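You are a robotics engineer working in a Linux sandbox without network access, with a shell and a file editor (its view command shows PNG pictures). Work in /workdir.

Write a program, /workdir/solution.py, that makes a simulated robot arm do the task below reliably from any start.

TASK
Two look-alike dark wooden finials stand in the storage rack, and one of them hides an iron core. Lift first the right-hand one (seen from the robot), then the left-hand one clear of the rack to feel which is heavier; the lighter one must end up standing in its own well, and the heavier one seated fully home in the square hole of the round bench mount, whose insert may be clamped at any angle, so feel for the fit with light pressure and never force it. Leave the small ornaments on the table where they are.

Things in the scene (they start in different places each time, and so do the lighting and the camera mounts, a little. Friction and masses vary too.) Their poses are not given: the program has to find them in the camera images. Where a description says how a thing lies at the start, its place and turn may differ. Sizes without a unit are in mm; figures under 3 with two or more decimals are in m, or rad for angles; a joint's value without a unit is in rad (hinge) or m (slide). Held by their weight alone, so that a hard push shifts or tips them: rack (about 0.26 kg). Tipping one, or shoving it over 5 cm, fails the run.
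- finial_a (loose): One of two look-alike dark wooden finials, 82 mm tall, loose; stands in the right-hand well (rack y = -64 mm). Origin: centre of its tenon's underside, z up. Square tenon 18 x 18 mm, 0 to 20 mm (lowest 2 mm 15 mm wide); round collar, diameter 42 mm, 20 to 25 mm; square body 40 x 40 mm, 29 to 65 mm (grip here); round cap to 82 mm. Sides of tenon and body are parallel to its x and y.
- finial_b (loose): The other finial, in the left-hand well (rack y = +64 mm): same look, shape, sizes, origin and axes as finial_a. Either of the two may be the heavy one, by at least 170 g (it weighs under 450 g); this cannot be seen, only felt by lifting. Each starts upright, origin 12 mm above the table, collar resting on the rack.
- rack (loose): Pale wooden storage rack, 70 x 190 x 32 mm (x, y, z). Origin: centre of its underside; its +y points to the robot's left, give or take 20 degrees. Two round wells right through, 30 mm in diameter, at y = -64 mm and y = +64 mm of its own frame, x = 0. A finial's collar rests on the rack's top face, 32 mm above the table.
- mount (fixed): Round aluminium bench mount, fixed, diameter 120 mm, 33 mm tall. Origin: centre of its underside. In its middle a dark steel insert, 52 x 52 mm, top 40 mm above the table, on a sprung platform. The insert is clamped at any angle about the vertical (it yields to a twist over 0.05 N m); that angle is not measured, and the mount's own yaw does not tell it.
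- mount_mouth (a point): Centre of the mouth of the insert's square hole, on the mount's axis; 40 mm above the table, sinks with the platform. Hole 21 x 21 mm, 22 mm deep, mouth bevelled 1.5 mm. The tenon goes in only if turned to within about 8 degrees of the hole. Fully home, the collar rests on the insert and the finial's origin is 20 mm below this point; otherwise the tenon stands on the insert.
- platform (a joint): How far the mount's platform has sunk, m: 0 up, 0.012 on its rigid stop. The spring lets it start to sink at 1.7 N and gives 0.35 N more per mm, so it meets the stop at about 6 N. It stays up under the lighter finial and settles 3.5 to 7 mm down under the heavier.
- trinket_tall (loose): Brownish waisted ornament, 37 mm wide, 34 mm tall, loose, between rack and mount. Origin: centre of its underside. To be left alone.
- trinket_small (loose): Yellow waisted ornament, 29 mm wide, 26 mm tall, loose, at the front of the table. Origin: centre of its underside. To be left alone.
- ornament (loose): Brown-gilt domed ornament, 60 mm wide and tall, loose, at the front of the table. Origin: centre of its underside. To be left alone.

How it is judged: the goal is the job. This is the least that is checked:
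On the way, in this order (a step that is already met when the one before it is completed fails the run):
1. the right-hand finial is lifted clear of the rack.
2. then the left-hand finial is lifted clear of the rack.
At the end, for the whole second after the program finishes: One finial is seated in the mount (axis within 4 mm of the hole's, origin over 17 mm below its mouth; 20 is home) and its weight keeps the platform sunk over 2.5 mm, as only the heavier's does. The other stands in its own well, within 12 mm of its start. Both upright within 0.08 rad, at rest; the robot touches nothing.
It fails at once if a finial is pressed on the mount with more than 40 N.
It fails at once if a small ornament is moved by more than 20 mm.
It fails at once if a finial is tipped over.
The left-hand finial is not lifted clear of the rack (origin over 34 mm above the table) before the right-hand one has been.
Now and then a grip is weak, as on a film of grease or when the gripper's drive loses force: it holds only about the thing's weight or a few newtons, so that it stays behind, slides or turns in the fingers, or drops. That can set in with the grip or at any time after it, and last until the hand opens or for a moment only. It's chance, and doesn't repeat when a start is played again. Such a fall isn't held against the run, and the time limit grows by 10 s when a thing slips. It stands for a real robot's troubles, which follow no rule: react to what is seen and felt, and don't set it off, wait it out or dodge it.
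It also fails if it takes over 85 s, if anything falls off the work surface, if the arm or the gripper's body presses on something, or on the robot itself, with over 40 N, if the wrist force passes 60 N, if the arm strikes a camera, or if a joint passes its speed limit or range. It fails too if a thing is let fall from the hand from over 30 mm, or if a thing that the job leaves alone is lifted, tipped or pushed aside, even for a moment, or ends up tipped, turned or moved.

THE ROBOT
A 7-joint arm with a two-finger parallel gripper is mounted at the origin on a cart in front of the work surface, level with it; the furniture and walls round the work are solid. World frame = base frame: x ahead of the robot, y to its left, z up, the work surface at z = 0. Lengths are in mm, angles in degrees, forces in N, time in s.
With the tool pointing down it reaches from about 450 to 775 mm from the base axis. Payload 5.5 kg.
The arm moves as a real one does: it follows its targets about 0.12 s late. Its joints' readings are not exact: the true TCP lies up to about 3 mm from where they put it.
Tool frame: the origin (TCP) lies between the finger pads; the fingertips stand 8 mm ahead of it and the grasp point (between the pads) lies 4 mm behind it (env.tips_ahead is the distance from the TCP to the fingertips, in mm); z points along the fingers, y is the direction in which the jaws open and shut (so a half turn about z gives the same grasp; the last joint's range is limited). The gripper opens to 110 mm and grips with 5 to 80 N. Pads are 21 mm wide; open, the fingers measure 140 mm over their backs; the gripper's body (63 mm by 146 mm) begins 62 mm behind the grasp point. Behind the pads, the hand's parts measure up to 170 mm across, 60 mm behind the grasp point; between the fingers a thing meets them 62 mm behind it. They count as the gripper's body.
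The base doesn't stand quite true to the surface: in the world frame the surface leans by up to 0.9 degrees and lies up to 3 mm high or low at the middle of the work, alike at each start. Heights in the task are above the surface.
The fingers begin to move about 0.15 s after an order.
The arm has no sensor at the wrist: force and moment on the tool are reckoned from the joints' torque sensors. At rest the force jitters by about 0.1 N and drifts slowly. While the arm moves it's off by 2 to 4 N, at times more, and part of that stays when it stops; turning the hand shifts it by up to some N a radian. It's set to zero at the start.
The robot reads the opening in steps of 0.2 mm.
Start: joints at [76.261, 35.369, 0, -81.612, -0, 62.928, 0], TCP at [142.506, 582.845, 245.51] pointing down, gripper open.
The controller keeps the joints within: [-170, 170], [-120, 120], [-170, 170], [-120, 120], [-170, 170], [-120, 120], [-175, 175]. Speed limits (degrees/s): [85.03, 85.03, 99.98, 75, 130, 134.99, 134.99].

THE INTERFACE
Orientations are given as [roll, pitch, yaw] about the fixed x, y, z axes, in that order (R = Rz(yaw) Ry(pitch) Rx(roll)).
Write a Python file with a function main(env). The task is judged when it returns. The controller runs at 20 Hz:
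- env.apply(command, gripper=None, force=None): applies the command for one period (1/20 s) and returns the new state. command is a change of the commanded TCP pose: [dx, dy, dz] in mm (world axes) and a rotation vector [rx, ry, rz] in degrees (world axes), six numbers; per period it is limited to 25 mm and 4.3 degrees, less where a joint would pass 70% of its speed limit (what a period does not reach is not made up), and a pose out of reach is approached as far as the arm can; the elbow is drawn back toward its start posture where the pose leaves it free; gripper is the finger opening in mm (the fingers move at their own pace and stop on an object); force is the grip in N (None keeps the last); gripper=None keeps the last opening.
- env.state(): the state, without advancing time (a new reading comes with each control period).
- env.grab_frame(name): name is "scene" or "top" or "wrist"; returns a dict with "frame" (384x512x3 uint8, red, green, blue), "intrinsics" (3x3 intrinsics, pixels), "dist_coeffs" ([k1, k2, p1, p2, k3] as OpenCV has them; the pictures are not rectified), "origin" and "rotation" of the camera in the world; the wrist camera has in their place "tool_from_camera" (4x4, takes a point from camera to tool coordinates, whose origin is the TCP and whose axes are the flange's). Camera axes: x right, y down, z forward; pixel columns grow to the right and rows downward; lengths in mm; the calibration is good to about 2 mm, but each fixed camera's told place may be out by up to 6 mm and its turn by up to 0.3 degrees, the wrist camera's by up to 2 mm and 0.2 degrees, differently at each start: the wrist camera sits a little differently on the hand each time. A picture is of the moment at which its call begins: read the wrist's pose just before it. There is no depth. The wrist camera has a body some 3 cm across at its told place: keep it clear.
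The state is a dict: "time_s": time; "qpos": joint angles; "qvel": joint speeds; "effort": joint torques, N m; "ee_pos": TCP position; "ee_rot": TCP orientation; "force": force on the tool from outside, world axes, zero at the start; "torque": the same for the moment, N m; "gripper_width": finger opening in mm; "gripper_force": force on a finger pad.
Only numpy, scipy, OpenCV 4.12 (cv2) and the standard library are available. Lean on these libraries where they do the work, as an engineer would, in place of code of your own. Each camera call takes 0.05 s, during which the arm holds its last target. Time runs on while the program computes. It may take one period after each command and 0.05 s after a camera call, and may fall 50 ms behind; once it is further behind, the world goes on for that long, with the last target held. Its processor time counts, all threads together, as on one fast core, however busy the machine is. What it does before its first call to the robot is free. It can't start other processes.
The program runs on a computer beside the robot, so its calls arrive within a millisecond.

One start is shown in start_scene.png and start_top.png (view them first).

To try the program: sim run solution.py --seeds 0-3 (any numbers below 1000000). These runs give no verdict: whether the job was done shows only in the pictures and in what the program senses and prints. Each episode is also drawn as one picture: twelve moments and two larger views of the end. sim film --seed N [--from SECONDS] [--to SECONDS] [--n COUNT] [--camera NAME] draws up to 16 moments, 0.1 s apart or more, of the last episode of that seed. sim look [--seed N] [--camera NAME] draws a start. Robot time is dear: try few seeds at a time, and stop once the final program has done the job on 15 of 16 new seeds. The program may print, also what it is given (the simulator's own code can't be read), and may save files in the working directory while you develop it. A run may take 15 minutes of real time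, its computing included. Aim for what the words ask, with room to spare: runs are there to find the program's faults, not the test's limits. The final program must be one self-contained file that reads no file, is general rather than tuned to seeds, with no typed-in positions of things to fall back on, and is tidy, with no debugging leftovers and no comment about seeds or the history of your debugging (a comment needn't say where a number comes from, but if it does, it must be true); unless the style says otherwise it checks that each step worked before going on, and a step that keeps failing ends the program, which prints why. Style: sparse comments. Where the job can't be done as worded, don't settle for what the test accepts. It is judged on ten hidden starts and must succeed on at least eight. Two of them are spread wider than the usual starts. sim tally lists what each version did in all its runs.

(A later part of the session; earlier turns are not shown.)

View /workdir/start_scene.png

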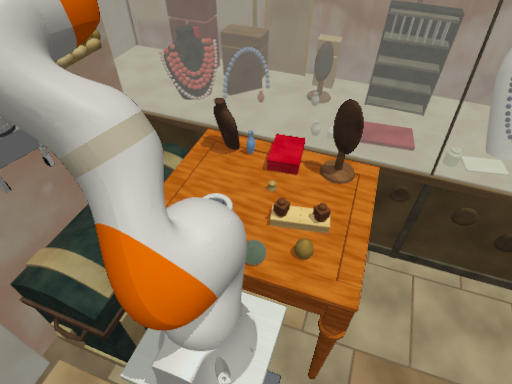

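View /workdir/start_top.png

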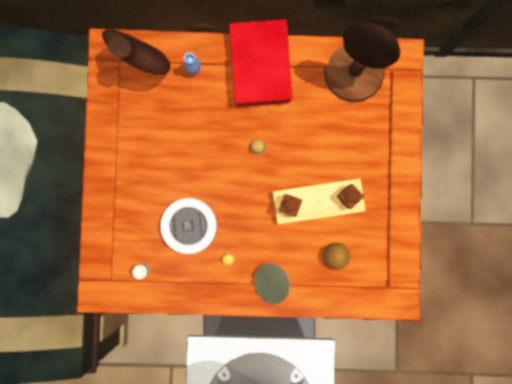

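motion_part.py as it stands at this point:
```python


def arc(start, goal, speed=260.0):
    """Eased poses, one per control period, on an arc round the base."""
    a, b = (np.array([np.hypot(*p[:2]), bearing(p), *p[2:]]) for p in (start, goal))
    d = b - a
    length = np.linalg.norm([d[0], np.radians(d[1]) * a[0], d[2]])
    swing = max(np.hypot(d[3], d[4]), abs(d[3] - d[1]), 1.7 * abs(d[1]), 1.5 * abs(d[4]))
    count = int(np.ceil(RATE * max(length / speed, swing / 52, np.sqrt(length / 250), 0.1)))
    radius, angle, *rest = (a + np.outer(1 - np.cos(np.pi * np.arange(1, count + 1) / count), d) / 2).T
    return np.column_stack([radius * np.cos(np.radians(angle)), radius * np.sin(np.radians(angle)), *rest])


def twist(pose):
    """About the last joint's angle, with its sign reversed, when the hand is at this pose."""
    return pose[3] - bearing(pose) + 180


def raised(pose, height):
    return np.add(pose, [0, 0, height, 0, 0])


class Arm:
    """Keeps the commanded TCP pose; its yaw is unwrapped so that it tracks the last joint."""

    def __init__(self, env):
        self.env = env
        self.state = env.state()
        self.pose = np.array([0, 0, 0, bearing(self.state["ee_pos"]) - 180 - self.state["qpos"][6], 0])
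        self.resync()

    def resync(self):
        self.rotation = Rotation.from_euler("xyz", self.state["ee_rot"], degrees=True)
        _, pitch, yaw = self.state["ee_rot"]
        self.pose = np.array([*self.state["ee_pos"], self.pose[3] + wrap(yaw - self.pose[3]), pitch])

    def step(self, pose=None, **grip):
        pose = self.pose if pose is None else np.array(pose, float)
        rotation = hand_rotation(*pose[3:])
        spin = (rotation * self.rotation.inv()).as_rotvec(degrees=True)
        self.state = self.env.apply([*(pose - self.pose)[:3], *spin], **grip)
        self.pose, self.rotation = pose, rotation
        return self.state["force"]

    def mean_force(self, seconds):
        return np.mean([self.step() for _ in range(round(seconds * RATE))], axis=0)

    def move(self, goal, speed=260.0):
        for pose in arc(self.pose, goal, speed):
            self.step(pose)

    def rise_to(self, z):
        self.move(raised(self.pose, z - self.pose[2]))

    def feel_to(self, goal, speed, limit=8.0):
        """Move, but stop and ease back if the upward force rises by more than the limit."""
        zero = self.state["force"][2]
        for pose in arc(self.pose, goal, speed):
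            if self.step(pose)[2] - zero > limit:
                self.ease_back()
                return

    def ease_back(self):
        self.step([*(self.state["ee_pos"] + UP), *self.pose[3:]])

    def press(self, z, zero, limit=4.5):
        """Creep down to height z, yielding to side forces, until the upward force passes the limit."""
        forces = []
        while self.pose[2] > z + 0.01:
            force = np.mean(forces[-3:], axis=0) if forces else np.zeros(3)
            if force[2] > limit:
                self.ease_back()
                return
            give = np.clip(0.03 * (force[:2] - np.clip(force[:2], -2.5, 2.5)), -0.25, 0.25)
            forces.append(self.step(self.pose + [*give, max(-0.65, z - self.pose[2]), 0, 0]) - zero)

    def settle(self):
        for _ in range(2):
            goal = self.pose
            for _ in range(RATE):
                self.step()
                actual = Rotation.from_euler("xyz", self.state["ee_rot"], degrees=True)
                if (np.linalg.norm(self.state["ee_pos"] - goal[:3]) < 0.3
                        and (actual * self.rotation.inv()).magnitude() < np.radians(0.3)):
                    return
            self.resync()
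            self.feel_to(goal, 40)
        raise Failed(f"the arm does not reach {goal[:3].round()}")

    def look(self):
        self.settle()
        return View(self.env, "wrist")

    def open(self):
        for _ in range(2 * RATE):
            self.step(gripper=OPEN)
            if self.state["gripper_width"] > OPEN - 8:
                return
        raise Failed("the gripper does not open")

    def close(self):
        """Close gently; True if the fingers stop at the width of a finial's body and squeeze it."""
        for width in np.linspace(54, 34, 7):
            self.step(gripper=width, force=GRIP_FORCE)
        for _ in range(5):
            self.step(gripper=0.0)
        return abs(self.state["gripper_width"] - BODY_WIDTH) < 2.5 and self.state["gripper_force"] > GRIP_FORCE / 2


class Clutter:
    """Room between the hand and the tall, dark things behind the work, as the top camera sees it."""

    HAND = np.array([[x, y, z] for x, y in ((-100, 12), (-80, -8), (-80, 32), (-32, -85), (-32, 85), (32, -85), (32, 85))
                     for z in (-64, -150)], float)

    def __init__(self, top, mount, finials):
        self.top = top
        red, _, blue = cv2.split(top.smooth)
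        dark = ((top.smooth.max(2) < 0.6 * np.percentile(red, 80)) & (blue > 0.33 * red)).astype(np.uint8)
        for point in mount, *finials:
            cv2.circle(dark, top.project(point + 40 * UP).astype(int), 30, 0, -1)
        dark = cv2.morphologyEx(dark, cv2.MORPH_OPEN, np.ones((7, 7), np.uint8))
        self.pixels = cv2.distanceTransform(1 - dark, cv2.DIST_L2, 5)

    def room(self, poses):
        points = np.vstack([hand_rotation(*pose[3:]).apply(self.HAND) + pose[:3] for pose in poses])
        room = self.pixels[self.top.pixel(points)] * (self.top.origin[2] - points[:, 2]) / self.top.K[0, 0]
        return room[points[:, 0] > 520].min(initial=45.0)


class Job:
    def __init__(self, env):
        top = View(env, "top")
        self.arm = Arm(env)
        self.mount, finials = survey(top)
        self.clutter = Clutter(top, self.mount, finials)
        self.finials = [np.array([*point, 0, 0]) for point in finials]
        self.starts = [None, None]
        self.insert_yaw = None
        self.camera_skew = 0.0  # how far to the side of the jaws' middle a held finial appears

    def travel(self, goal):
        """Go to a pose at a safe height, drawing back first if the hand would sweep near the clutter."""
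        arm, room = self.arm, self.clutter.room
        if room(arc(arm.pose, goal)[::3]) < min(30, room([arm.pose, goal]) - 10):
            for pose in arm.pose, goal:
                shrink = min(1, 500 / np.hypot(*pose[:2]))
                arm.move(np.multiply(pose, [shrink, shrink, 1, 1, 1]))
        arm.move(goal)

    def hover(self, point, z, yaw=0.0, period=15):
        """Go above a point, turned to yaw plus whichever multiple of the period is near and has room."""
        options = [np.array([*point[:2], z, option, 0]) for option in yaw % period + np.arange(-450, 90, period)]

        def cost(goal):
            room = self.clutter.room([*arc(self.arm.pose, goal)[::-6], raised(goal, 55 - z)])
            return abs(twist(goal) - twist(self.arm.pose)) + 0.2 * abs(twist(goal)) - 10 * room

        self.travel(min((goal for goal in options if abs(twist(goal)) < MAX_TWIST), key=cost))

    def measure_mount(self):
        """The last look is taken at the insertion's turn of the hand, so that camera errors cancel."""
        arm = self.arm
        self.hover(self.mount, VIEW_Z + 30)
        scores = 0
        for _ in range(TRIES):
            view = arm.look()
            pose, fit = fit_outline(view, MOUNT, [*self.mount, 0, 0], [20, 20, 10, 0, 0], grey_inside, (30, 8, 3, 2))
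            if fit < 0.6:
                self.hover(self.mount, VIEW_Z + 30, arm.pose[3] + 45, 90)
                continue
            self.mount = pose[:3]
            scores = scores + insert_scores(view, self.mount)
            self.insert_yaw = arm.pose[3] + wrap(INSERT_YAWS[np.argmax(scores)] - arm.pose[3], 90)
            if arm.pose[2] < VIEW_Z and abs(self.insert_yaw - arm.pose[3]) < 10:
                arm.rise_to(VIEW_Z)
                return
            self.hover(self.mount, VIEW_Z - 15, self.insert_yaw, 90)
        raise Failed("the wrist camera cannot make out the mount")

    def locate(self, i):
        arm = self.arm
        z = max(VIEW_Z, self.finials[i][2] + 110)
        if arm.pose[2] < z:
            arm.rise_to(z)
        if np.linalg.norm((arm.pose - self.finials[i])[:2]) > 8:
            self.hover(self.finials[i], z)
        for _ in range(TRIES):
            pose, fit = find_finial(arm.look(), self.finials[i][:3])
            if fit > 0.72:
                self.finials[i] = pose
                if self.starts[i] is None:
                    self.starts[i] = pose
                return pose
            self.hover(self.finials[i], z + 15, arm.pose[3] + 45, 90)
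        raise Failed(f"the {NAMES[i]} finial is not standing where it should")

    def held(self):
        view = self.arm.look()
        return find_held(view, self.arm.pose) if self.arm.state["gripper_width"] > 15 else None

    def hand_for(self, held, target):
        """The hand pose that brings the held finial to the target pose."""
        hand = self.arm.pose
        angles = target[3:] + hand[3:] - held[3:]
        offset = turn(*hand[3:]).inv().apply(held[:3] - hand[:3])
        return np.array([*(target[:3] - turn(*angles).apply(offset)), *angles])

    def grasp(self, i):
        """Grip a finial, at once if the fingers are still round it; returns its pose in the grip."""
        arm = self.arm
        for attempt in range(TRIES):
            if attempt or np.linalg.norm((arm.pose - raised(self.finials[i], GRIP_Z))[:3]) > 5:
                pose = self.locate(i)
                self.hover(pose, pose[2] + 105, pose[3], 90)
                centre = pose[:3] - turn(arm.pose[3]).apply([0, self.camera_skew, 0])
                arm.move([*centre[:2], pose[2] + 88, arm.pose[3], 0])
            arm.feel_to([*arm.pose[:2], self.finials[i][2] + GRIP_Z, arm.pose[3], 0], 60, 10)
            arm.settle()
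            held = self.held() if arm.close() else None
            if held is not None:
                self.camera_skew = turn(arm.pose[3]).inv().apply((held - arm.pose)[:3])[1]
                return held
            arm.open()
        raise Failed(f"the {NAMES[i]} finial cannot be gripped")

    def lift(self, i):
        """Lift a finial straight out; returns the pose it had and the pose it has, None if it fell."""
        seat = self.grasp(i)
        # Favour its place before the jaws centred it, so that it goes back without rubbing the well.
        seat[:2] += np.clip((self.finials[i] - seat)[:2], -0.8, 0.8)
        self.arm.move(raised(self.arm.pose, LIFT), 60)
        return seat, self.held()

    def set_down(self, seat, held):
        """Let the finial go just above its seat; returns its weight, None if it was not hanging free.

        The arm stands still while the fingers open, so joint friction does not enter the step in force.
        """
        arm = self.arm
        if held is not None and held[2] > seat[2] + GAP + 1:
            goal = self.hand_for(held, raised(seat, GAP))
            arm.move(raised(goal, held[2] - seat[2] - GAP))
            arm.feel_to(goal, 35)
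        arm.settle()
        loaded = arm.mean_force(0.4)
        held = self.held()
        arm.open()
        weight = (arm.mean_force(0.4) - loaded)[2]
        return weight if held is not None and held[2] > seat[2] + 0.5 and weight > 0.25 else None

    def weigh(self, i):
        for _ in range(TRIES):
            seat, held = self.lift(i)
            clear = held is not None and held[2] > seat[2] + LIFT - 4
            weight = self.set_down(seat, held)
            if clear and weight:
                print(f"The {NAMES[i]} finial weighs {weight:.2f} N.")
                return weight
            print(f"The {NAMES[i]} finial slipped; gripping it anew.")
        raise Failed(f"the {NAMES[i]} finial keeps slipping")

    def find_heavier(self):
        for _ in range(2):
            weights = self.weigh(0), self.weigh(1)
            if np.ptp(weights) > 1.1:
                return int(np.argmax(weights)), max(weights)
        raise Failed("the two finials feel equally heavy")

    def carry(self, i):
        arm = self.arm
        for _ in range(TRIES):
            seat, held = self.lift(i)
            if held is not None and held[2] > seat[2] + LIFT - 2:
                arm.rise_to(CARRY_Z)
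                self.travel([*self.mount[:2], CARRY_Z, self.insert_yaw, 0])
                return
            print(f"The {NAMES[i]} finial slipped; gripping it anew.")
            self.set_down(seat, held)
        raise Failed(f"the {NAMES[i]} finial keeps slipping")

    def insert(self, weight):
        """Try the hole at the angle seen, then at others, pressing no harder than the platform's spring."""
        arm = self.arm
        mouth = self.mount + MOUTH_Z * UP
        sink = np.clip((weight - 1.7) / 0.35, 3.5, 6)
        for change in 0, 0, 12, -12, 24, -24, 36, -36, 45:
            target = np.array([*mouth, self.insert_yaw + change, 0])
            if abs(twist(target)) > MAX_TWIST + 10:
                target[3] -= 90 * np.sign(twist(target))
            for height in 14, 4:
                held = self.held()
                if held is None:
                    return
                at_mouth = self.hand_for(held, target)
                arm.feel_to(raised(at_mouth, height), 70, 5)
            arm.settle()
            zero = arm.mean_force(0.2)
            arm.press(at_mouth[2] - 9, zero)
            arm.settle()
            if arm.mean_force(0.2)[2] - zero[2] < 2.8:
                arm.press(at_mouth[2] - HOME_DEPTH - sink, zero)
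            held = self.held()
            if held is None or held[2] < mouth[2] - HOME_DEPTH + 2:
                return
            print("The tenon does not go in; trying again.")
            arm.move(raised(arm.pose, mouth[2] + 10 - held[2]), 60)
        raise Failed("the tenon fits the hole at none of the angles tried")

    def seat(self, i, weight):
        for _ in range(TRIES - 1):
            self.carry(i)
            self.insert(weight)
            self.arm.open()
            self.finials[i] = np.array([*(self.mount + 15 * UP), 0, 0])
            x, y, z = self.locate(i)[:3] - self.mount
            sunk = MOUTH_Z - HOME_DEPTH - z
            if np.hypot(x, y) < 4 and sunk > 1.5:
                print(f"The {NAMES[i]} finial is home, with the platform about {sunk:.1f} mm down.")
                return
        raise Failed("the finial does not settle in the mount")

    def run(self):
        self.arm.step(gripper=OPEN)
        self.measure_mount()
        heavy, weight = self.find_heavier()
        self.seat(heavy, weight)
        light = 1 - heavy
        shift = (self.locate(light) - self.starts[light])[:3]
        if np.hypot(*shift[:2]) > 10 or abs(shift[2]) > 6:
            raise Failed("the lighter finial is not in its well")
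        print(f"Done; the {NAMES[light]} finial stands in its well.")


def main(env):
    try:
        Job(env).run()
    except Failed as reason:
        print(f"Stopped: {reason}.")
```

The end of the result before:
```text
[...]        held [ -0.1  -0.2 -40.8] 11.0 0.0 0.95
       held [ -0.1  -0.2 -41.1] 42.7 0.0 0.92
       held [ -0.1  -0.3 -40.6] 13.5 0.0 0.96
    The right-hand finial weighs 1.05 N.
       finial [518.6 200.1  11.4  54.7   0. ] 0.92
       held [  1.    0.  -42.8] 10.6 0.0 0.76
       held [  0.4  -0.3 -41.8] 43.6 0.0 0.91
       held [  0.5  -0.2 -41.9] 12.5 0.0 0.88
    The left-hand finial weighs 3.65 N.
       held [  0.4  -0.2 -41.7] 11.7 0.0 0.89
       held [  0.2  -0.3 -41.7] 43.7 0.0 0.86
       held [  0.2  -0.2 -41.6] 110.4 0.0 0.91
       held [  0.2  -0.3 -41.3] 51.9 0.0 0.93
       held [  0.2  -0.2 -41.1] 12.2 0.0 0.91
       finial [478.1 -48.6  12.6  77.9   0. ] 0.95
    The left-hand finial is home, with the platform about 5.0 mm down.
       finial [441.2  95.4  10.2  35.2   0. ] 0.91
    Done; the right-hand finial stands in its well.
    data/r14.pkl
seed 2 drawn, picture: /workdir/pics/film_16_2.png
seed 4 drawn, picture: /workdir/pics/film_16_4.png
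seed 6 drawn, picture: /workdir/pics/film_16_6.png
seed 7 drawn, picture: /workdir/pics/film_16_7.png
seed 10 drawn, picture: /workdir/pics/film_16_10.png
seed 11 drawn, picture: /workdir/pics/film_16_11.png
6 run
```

```bash
cd /workdir; python3 - <<'E'
def rep(s,a,b):
    assert s.count(a)==1,(a,s.count(a)); return s.replace(a,b)
def sect(s,a,b,new):
    return s[:s.index(a)]+new+s[s.index(b):]
s=open('motion_part.py').read()
s=rep(s,"""        self.camera_skew = 0.0  # how far to the side of the jaws' middle a held finial appears
""","""        # Where the held finial appears from the TCP; the jaws centre it, so y is the camera's own error.
        self.offset = -GRIP_Z * UP
""")
s=sect(s,"    def locate(self, i):","    def hand_for",'''    def locate(self, i, *places):
        """Find a finial standing at one of the places, or else where it was last seen."""
        arm = self.arm
        for guess in places or [self.finials[i][:3]]:
            z = max(VIEW_Z, guess[2] + 110)
            if arm.pose[2] < z:
                arm.rise_to(z)
            if np.linalg.norm(arm.pose[:2] - guess[:2]) > 8:
                self.hover(guess, z)
            for attempt in range(TRIES - 1):
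                if attempt:
                    self.hover(guess, z + 15, arm.pose[3] + 45, 90)
                pose, fit = find_finial(arm.look(), guess)
                if fit > 0.72:
                    self.finials[i] = pose
                    if self.starts[i] is None:
                        self.starts[i] = pose[:3]
                    return pose
        raise Failed(f"the {NAMES[i]} finial is not standing where it should; it may have fallen over")

    def held(self):
        """Pose of the finial in the hand (as last seen, if the picture is unclear); None if the hand is empty."""
        arm = self.arm
        view = arm.look()
        if arm.state["gripper_width"] < 15:
            return None
        hand = turn(*arm.pose[3:])
        pose = find_held(view, arm.pose)
        if pose is None:
            return np.array([*(arm.pose[:3] + hand.apply(self.offset)), *arm.pose[3:]])
        self.offset = hand.inv().apply(pose[:3] - arm.pose[:3])
        return pose

''')
s=rep(s,"[0, self.camera_skew, 0]","[0, self.offset[1], 0]")
s=rep(s,'''            held = self.held() if arm.close() else None
            if held is not None:
                self.camera_skew = turn(arm.pose[3]).inv().apply((held - arm.pose)[:3])[1]
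                return held
''','''            self.offset = np.array([0, self.offset[1], -GRIP_Z])
            held = self.held() if arm.close() else None
            if held is not None:
                return held
''')
s=rep(s,"arm.move(raised(goal, held[2] - seat[2] - GAP))","arm.move(raised(goal, min(held[2] - seat[2], LIFT) - GAP), 100)")
s=rep(s,'''                arm.rise_to(CARRY_Z)
                self.travel([*self.mount[:2], CARRY_Z, self.insert_yaw, 0])
                return
''','''                arm.rise_to(CARRY_Z)
                held = self.held()
                if held is not None and held[2] > CARRY_Z - GRIP_Z - 8:
                    self.travel([*self.mount[:2], CARRY_Z, self.insert_yaw, 0])
                    return
''')
s=sect(s,"            for height in 14, 4:","            print(\"The tenon",'''            for height in 14, 4:
                held = self.held()
                if held is None:
                    return
                arm.feel_to(self.hand_for(held, raised(target, height)), 70, 5)
            for depth in 9, HOME_DEPTH + sink:
                held = self.held()
                if held is None or held[2] < home:
                    return
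                if depth == 9:
                    zero = arm.mean_force(0.2)
                elif arm.mean_force(0.2)[2] - zero[2] > 2.8:
                    break
                arm.press(self.hand_for(held, target)[2] - depth, zero)
            held = self.held()
            if held is None or held[2] < home:
                return
''')
s=sect(s,"    def insert(self","    def seat(",'''    def try_hole(self, target, weight):
        """Press the tenon in, no harder than the platform's spring; False if it is blocked."""
        arm = self.arm
        for height in 14, 4:
            held = self.held()
            if held is None:
                return True
            arm.feel_to(self.hand_for(held, raised(target, height)), 70, 5)
        held = self.held()
        if held is None:
            return True
        at_mouth = self.hand_for(held, target)[2]
        zero = arm.mean_force(0.2)
        arm.press(at_mouth - 9, zero)
        arm.settle()
        if arm.mean_force(0.2)[2] - zero[2] < 2.8:
            arm.press(at_mouth - HOME_DEPTH - np.clip((weight - 1.7) / 0.35, 3.5, 6), zero)
        held = self.held()
        if held is None or held[2] < target[2] - HOME_DEPTH + 2:
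            return True
        arm.move(raised(arm.pose, target[2] + 10 - held[2]), 60)
        return False

    def insert(self, weight):
        """Try the hole at the angle seen, then at others, until the finial is home or has left the hand."""
        for change in 0, 0, 12, -12, 24, -24, 36, -36, 45:
            target = np.array([*(self.mount + MOUTH_Z * UP), self.insert_yaw + change, 0])
            if abs(twist(target)) > MAX_TWIST + 10:
                target[3] -= 90 * np.sign(twist(target))
            if self.try_hole(target, weight):
                return
            print("The tenon does not go in; trying again.")
        raise Failed("the tenon fits the hole at none of the angles tried")

''')
s=rep(s,'''            self.finials[i] = np.array([*(self.mount + 15 * UP), 0, 0])
            x, y, z = self.locate(i)[:3] - self.mount
''','''            x, y, z = self.locate(i, self.mount + 18 * UP, self.starts[i])[:3] - self.mount
''')
s=rep(s,"sunk > 1.5","sunk > 0.5")
s=rep(s,"(self.locate(light) - self.starts[light])[:3]","self.locate(light)[:3] - self.starts[light]")
open('motion_part.py','w').write(s)
E
cat vision_part.py motion_part.py dev_tail.py > dev.py
cat dev.py - > fa.py <<'E'
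_mm=Job.measure_mount
def mm(s): _mm(s); s.insert_yaw-=25
Job.measure_mount=mm
_mf=Arm.mean_force
def mf(s,t):
    f=_mf(s,t)
    if t==.2: print('   F',f.round(1),s.pose.round(1))
    return f
Arm.mean_force=mf
E
cat dev.py - > fb.py <<'E'
_mm=Job.measure_mount
def mm(s): _mm(s); s.mount=s.mount+[2.5,-2.5,0]
Job.measure_mount=mm
_mf=Arm.mean_force
def mf(s,t):
    f=_mf(s,t)
    if t==.2: print('   F',f.round(1),s.pose.round(1))
    return f
Arm.mean_force=mf
_se=Job.seat
def se(s,i,w): _se(s,i,w); _se(s,i,w)
Job.seat=se
E
cat dev.py - > fc.py <<'E'
_tr=Job.travel; N=[0]
def blip(a): a.step(gripper=41.); a.step(gripper=0.)
def tr(s,g):
    if s.arm.state['gripper_width']<45: blip(s.arm)
    _tr(s,g)
Job.travel=tr
_r=Arm.rise_to
def r(s,z):
    if z==CARRY_Z and not N[0]: N[0]=1; blip(s)
    _r(s,z)
Arm.rise_to=r
E
sim run fa.py --seeds 12; sim run fb.py --seeds 13; sim run fc.py --seeds 14
```

```text
seed 12: ran (46.73 s, 0.33 s of it while the program computed)
  peaks (forces smoothed over 0.04 s; joint_speed as a share of its limit): {'wrist_N': 5.62, 'joint_speed': 0.49}
  printed:
       finial [ 589.6 -128.    13.2   74.8    0. ] 0.95
       held [  0.1  -1.  -40.5] 14.7 0.0 0.96
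       held [  0.1  -1.  -40.7] 46.6 0.0 0.96
       held [  0.2  -1.  -40.6] 16.8 0.0 0.98
    The right-hand finial weighs 3.05 N.
       finial [579.7   0.3  13.6  38.1   0. ] 0.98
       held [  1.  -1. -41.] 14.6 0.0 0.96
       held [  0.8  -1.  -41.1] 46.5 0.0 0.94
       held [  0.9  -1.  -41. ] 16.7 0.0 0.96
    The left-hand finial weighs 0.80 N.
       finial [ 588.7 -127.9   13.2   74.7    0. ] 1.0
       held [ -0.6  -1.  -40.5] 14.6 0.0 0.98
       held [ -0.7  -1.  -40.6] 46.5 0.0 0.97
       held [ -0.5  -1.  -40.8] 111.2 0.0 0.97
       held [ -0.7  -0.8 -40.6] 111.4 0.0 0.97
       held [ -0.7  -0.8 -40.3] 55.4 0.0 0.98
       held [ -0.6  -0.9 -40.2] 45.2 0.0 0.95
       F [-1.3  2.6 -2.7] [ 576.2  204.2   85.5 -196.     0. ]
       F [-1.2  1.6  2.7] [ 576.2  204.2   72.4 -196.     0. ]
       held [ -0.8  -0.9 -40.3] 32.1 0.0 0.97
    The tenon does not go in; trying again.
       held [ -0.8  -0.9 -40.5] 51.0 0.0 0.97
       held [ -0.8  -0.9 -40.5] 55.2 0.0 0.98
       held [ -0.7  -0.9 -40.2] 45.5 0.0 0.97
       F [-0.   2.  -3.4] [ 576.   204.2   85.6 -196.     0. ]
       F [-0.8  2.   1.6] [ 576.   204.2   72.3 -196.     0. ]
       held [ -0.8  -1.  -40.4] 31.9 0.0 0.97
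    The tenon does not go in; trying again.
       held [ -0.8  -0.9 -40.5] 51.0 0.0 0.98
       held [ -0.7  -0.9 -40.6] 55.1 0.0 0.97
       held [ -0.7  -0.9 -40.4] 45.4 0.0 0.97
       F [-0.9  0.8 -3.4] [ 576.3  204.    85.8 -184.     0. ]
       F [-1.3  1.1  1.3] [ 576.3  204.    72.5 -184.     0. ]
       held [ -0.8  -1.  -40.4] 32.2 0.0 0.97
    The tenon does not go in; trying again.
       held [ -0.7  -1.  -40.7] 50.8 0.0 0.97
       held [ -0.7  -1.  -40.5] 55.4 0.0 0.97
       held [ -0.6  -0.9 -40.2] 45.4 0.0 0.95
       F [ 0.1  1.7 -2.3] [ 576.   204.3   85.6 -208.     0. ]
       F [-0.4  1.2  1.6] [ 576.   204.3   72.4 -208.     0. ]
       held [ -0.7  -0.9 -40.4] 32.0 0.0 0.95
    The tenon does not go in; trying again.
       held [ -0.8  -1.  -40.6] 51.0 0.0 0.97
       held [ -0.7  -0.9 -40.6] 55.2 0.0 0.95
       held [ -0.6  -1.  -40.4] 45.3 0.0 0.95
       F [-2.   1.5 -2.6] [ 576.5  203.8   85.7 -172.     0. ]
       F [-1.5  2.7 -3.1] [ 576.5  203.8   72.6 -172.     0. ]
       held [ -0.7  -0.9 -40.1] 17.6 0.0 0.97
       finial [577.  205.1  16.6   8.    0. ] 1.0
    The right-hand finial is home, with the platform about 4.6 mm down.
       finial [580.6   0.5  13.3  38.2   0. ] 1.0
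    Done; the left-hand finial stands in its well.
    data/r16.pkl
seed 12 drawn, picture: /workdir/pics/film_17_12.png
1 run
seed 13: ran (70.43 s, 0.68 s of it while the program computed)
  peaks (forces smoothed over 0.04 s; joint_speed as a share of its limit): {'wrist_N': 5.86, 'joint_speed': 0.5}
  printed:
       finial [ 502.8 -136.9   12.1    3.8    0. ] 0.98
       held [  0.1   0.1 -40.7] 13.4 0.0 0.86
       held [  0.2   0.1 -74.2] 11.9 0.0 1.0
       held [  0.4   0.2 -74.7] 11.4 0.0 0.93
    The right-hand finial slipped; gripping it anew.
       finial [ 503.  -137.1   12.5    3.6    0. ] 0.98
       held [  0.3   0.1 -41.5] 13.1 0.0 0.88
       held [  0.3   0.1 -41.5] 45.0 0.0 0.95
       held [  0.4   0.1 -41.5] 15.0 0.0 0.95
    The right-hand finial weighs 3.57 N.
       finial [483.4 -10.2  12.4  67.8   0. ] 0.97
       held [  0.4   0.2 -41.1] 13.2 0.0 0.88
       held [  1.    0.4 -50.4] 36.0 0.0 0.84
       held [  1.2   0.4 -50.3] 15.4 0.0 0.8
    The left-hand finial slipped; gripping it anew.
       finial [481.9  -9.8  11.7  67.8   0. ] 0.98
       held [  0.3   0.3 -40.9] 12.8 0.0 0.9
       held [  0.1   0.3 -41. ] 44.7 0.0 0.93
       held [  0.2   0.2 -40.9] 15.0 0.0 0.88
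    The left-hand finial weighs 1.15 N.
       finial [ 503.4 -137.2   11.9    3.9    0. ] 0.99
       held [  0.5   0.1 -40.6] 13.3 0.0 0.91
       held [  0.4   0.1 -40.7] 45.2 0.0 0.98
       held [  0.6   0.1 -40.9] 111.1 0.0 0.98
       held [  0.5   0.2 -40.7] 111.3 0.0 0.97
       held [  0.6   0.1 -40.6] 55.1 0.0 0.97
       held [  0.6   0.1 -40.5] 45.1 0.0 0.97
       F [ 2.9  4.1 -2.5] [ 598.5  156.7   85.6 -166.5    0. ]
       F [3.9 2.5 2.4] [ 598.5  156.7   72.5 -166.5    0. ]
       held [  0.5   0.2 -40.6] 31.9 0.0 0.95
    The tenon does not go in; trying again.
       held [  0.5   0.1 -40.9] 50.7 0.0 0.97
       held [  0.5   0.1 -40.8] 55.1 0.0 0.98
       held [  0.6   0.2 -40.5] 45.3 0.0 0.95
       F [ 3.5  1.9 -2.9] [ 598.4  156.7   85.8 -166.5    0. ]
       F [3.3 3.2 0.9] [ 598.4  156.6   76.5 -166.5    0. ]
       held [  0.5   0.2 -40.6] 35.9 0.0 0.9
    The tenon does not go in; trying again.
       held [  0.5   0.1 -41. ] 50.6 0.0 0.97
       held [  0.6   0.1 -40.9] 55.1 0.0 0.93
       held [  0.7   0.1 -40.6] 45.3 0.0 0.91
       F [ 3.7  3.6 -3.6] [ 598.4  156.8   85.9 -154.5    0. ]
       F [1.9 2.  1.4] [ 598.4  156.8   76.  -154.5    0. ]
       held [  0.4   0.1 -40.6] 35.4 0.0 0.91
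    The tenon does not go in; trying again.
       held [  0.5   0.1 -41. ] 50.6 0.0 0.98
       held [  0.5   0.1 -40.8] 55.2 0.0 0.98
       held [  0.6   0.2 -40.5] 45.3 0.0 0.97
       F [ 5.2  2.6 -2.6] [ 598.4  156.6   85.8 -178.5    0. ]
       F [3.8 2.4 1. ] [ 598.4  156.6   78.4 -178.5    0. ]
       held [  0.4   0.2 -40.5] 37.9 0.0 0.97
    The tenon does not go in; trying again.
       held [  0.5   0.2 -40.8] 50.7 0.0 1.0
       held [  0.6   0.1 -40.9] 55.0 0.0 0.98
       held [  0.6   0.  -40.6] 45.2 0.0 0.95
       F [ 1.3  2.9 -3.1] [ 598.3  156.9   85.8 -142.5    0. ]
       F [1.8 3.1 0.3] [ 598.3  156.9   75.3 -142.5    0. ]
       held [  0.4   0.1 -40.6] 34.7 0.0 0.93
    The tenon does not go in; trying again.
       held [  0.6   0.1 -41. ] 50.6 0.0 0.97
       held [  0.5   0.2 -40.8] 55.2 0.0 0.91
       held [  0.5   0.3 -40.3] 45.4 0.0 0.97
       F [ 4.   3.7 -3.3] [ 598.4  156.5   85.8 -190.5    0. ]
       F [4.5 1.7 2. ] [ 598.4  156.5   72.3 -190.5    0. ]
       held [  0.3   0.2 -40.5] 31.8 0.0 0.98
    The tenon does not go in; trying again.
       held [  0.5   0.2 -40.8] 50.6 0.0 0.91
       held [  0.6   0.1 -40.9] 55.0 0.0 0.98
       held [  0.6  -0.  -40.7] 45.2 0.0 0.98
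       F [ 1.8  1.2 -2.3] [ 598.2  156.9   85.8 -130.5    0. ]
       F [1.2 1.7 2.4] [ 598.2  156.9   72.7 -130.5    0. ]
       held [  0.4   0.1 -40.5] 32.2 0.0 1.0
    The tenon does not go in; trying again.
       held [  0.5   0.1 -40.8] 50.6 0.0 0.95
       held [  0.4   0.3 -40.6] 55.2 0.0 0.9
       held [  0.5   0.3 -40.4] 45.2 0.0 0.91
       F [ 4.5  4.  -2.2] [ 598.4  156.5   85.6 -202.5    0. ]
       F [5.3 2.7 2.7] [ 598.4  156.5   72.4 -202.5    0. ]
       held [  0.3   0.2 -40.5] 31.9 0.0 0.95
    The tenon does not go in; trying again.
       held [  0.4   0.2 -40.8] 50.7 0.0 0.86
       held [  0.6   0.1 -40.9] 54.9 0.0 0.98
       held [  0.6  -0.  -40.6] 45.2 0.0 0.98
       F [ 1.2  1.6 -2.7] [ 598.1  157.    85.9 -121.5    0. ]
       F [1.  0.5 1.1] [ 598.2  156.9   75.3 -121.5    0. ]
       held [  0.5   0.1 -40.7] 34.6 0.0 0.98
    The tenon does not go in; trying again.
    Stopped: the tenon fits the hole at none of the angles tried.
    data/r17.pkl
seed 13 drawn, picture: /workdir/pics/film_18_13.png
1 run
seed 14: ran (60.2 s, 4.2 s of it while the program computed)
  peaks (forces smoothed over 0.04 s; joint_speed as a share of its limit): {'wrist_N': 25.46, 'joint_speed': 0.61}
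  printed:
       finial [ 604.2 -158.    12.7   25.7    0. ] 0.91
       held [  0.4  -0.4 -40.8] 13.9 0.0 0.9
       held [  0.4  -0.4 -41.1] 45.6 0.0 0.92
       held [  0.6  -0.4 -41.3] 15.7 0.0 0.91
    The right-hand finial weighs 2.98 N.
       finial [587.1 -29.5  12.6  19.    0. ] 0.97
       held [  0.1  -0.4 -40.7] 13.8 0.0 0.93
       held [  0.   -0.5 -41. ] 45.5 0.0 0.83
       held [  0.2  -0.4 -40.9] 16.0 0.0 0.9
    The left-hand finial weighs 0.96 N.
       finial [ 604.3 -157.1   13.    25.6    0. ] 0.98
       held [  0.5  -0.4 -41.1] 13.9 0.0 0.9
       held [  0.9  -0.3 -74.6] 12.4 0.0 0.96
    The right-hand finial slipped; gripping it anew.
       held [  1.1  -0.2 -75.1] 11.9 0.0 0.99
       finial [ 603.9 -157.5   12.9   25.7    0. ] 0.98
       held [  0.1  -0.4 -40.9] 14.0 0.0 0.93
       held [  0.1  -0.4 -41. ] 46.0 0.0 0.95
       held [  0.6  -0.3 -64.6] 87.4 0.0 0.72
    The right-hand finial slipped; gripping it anew.
       held [  0.7  -0.4 -64.6] 16.1 0.0 0.73
       finial [ 604.1 -156.8   13.4   25.7    0. ] 0.97
       held [  0.3  -0.4 -41.5] 13.9 0.0 0.92
       held [  0.3  -0.4 -41.6] 45.8 0.0 0.9
       held [  0.4  -0.4 -41.8] 110.2 0.0 0.88
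       held None
       held None
       held None
       held None
    The tenon does not go in; trying again.
       held [ 11.5  -0.3 -53.6] 37.9 -12.4 0.97
       held None
       held None
       held None
       finial [499.  203.6  15.2  18.5   0. ] 0.93
    The right-hand finial is home, with the platform about 4.5 mm down.
       finial [543.6 -33.4  10.3  29.6   0. ] 0.12
       finial [587.9  -2.1  13.   32.3   0. ] 0.2
       finial [596.4 -33.1   3.   44.7   0. ] 0.34
    Stopped: the left-hand finial is not standing where it should; it may have fallen over.
    data/r18.pkl
seed 14 drawn, picture: /workdir/pics/film_19_14.png
1 run
```

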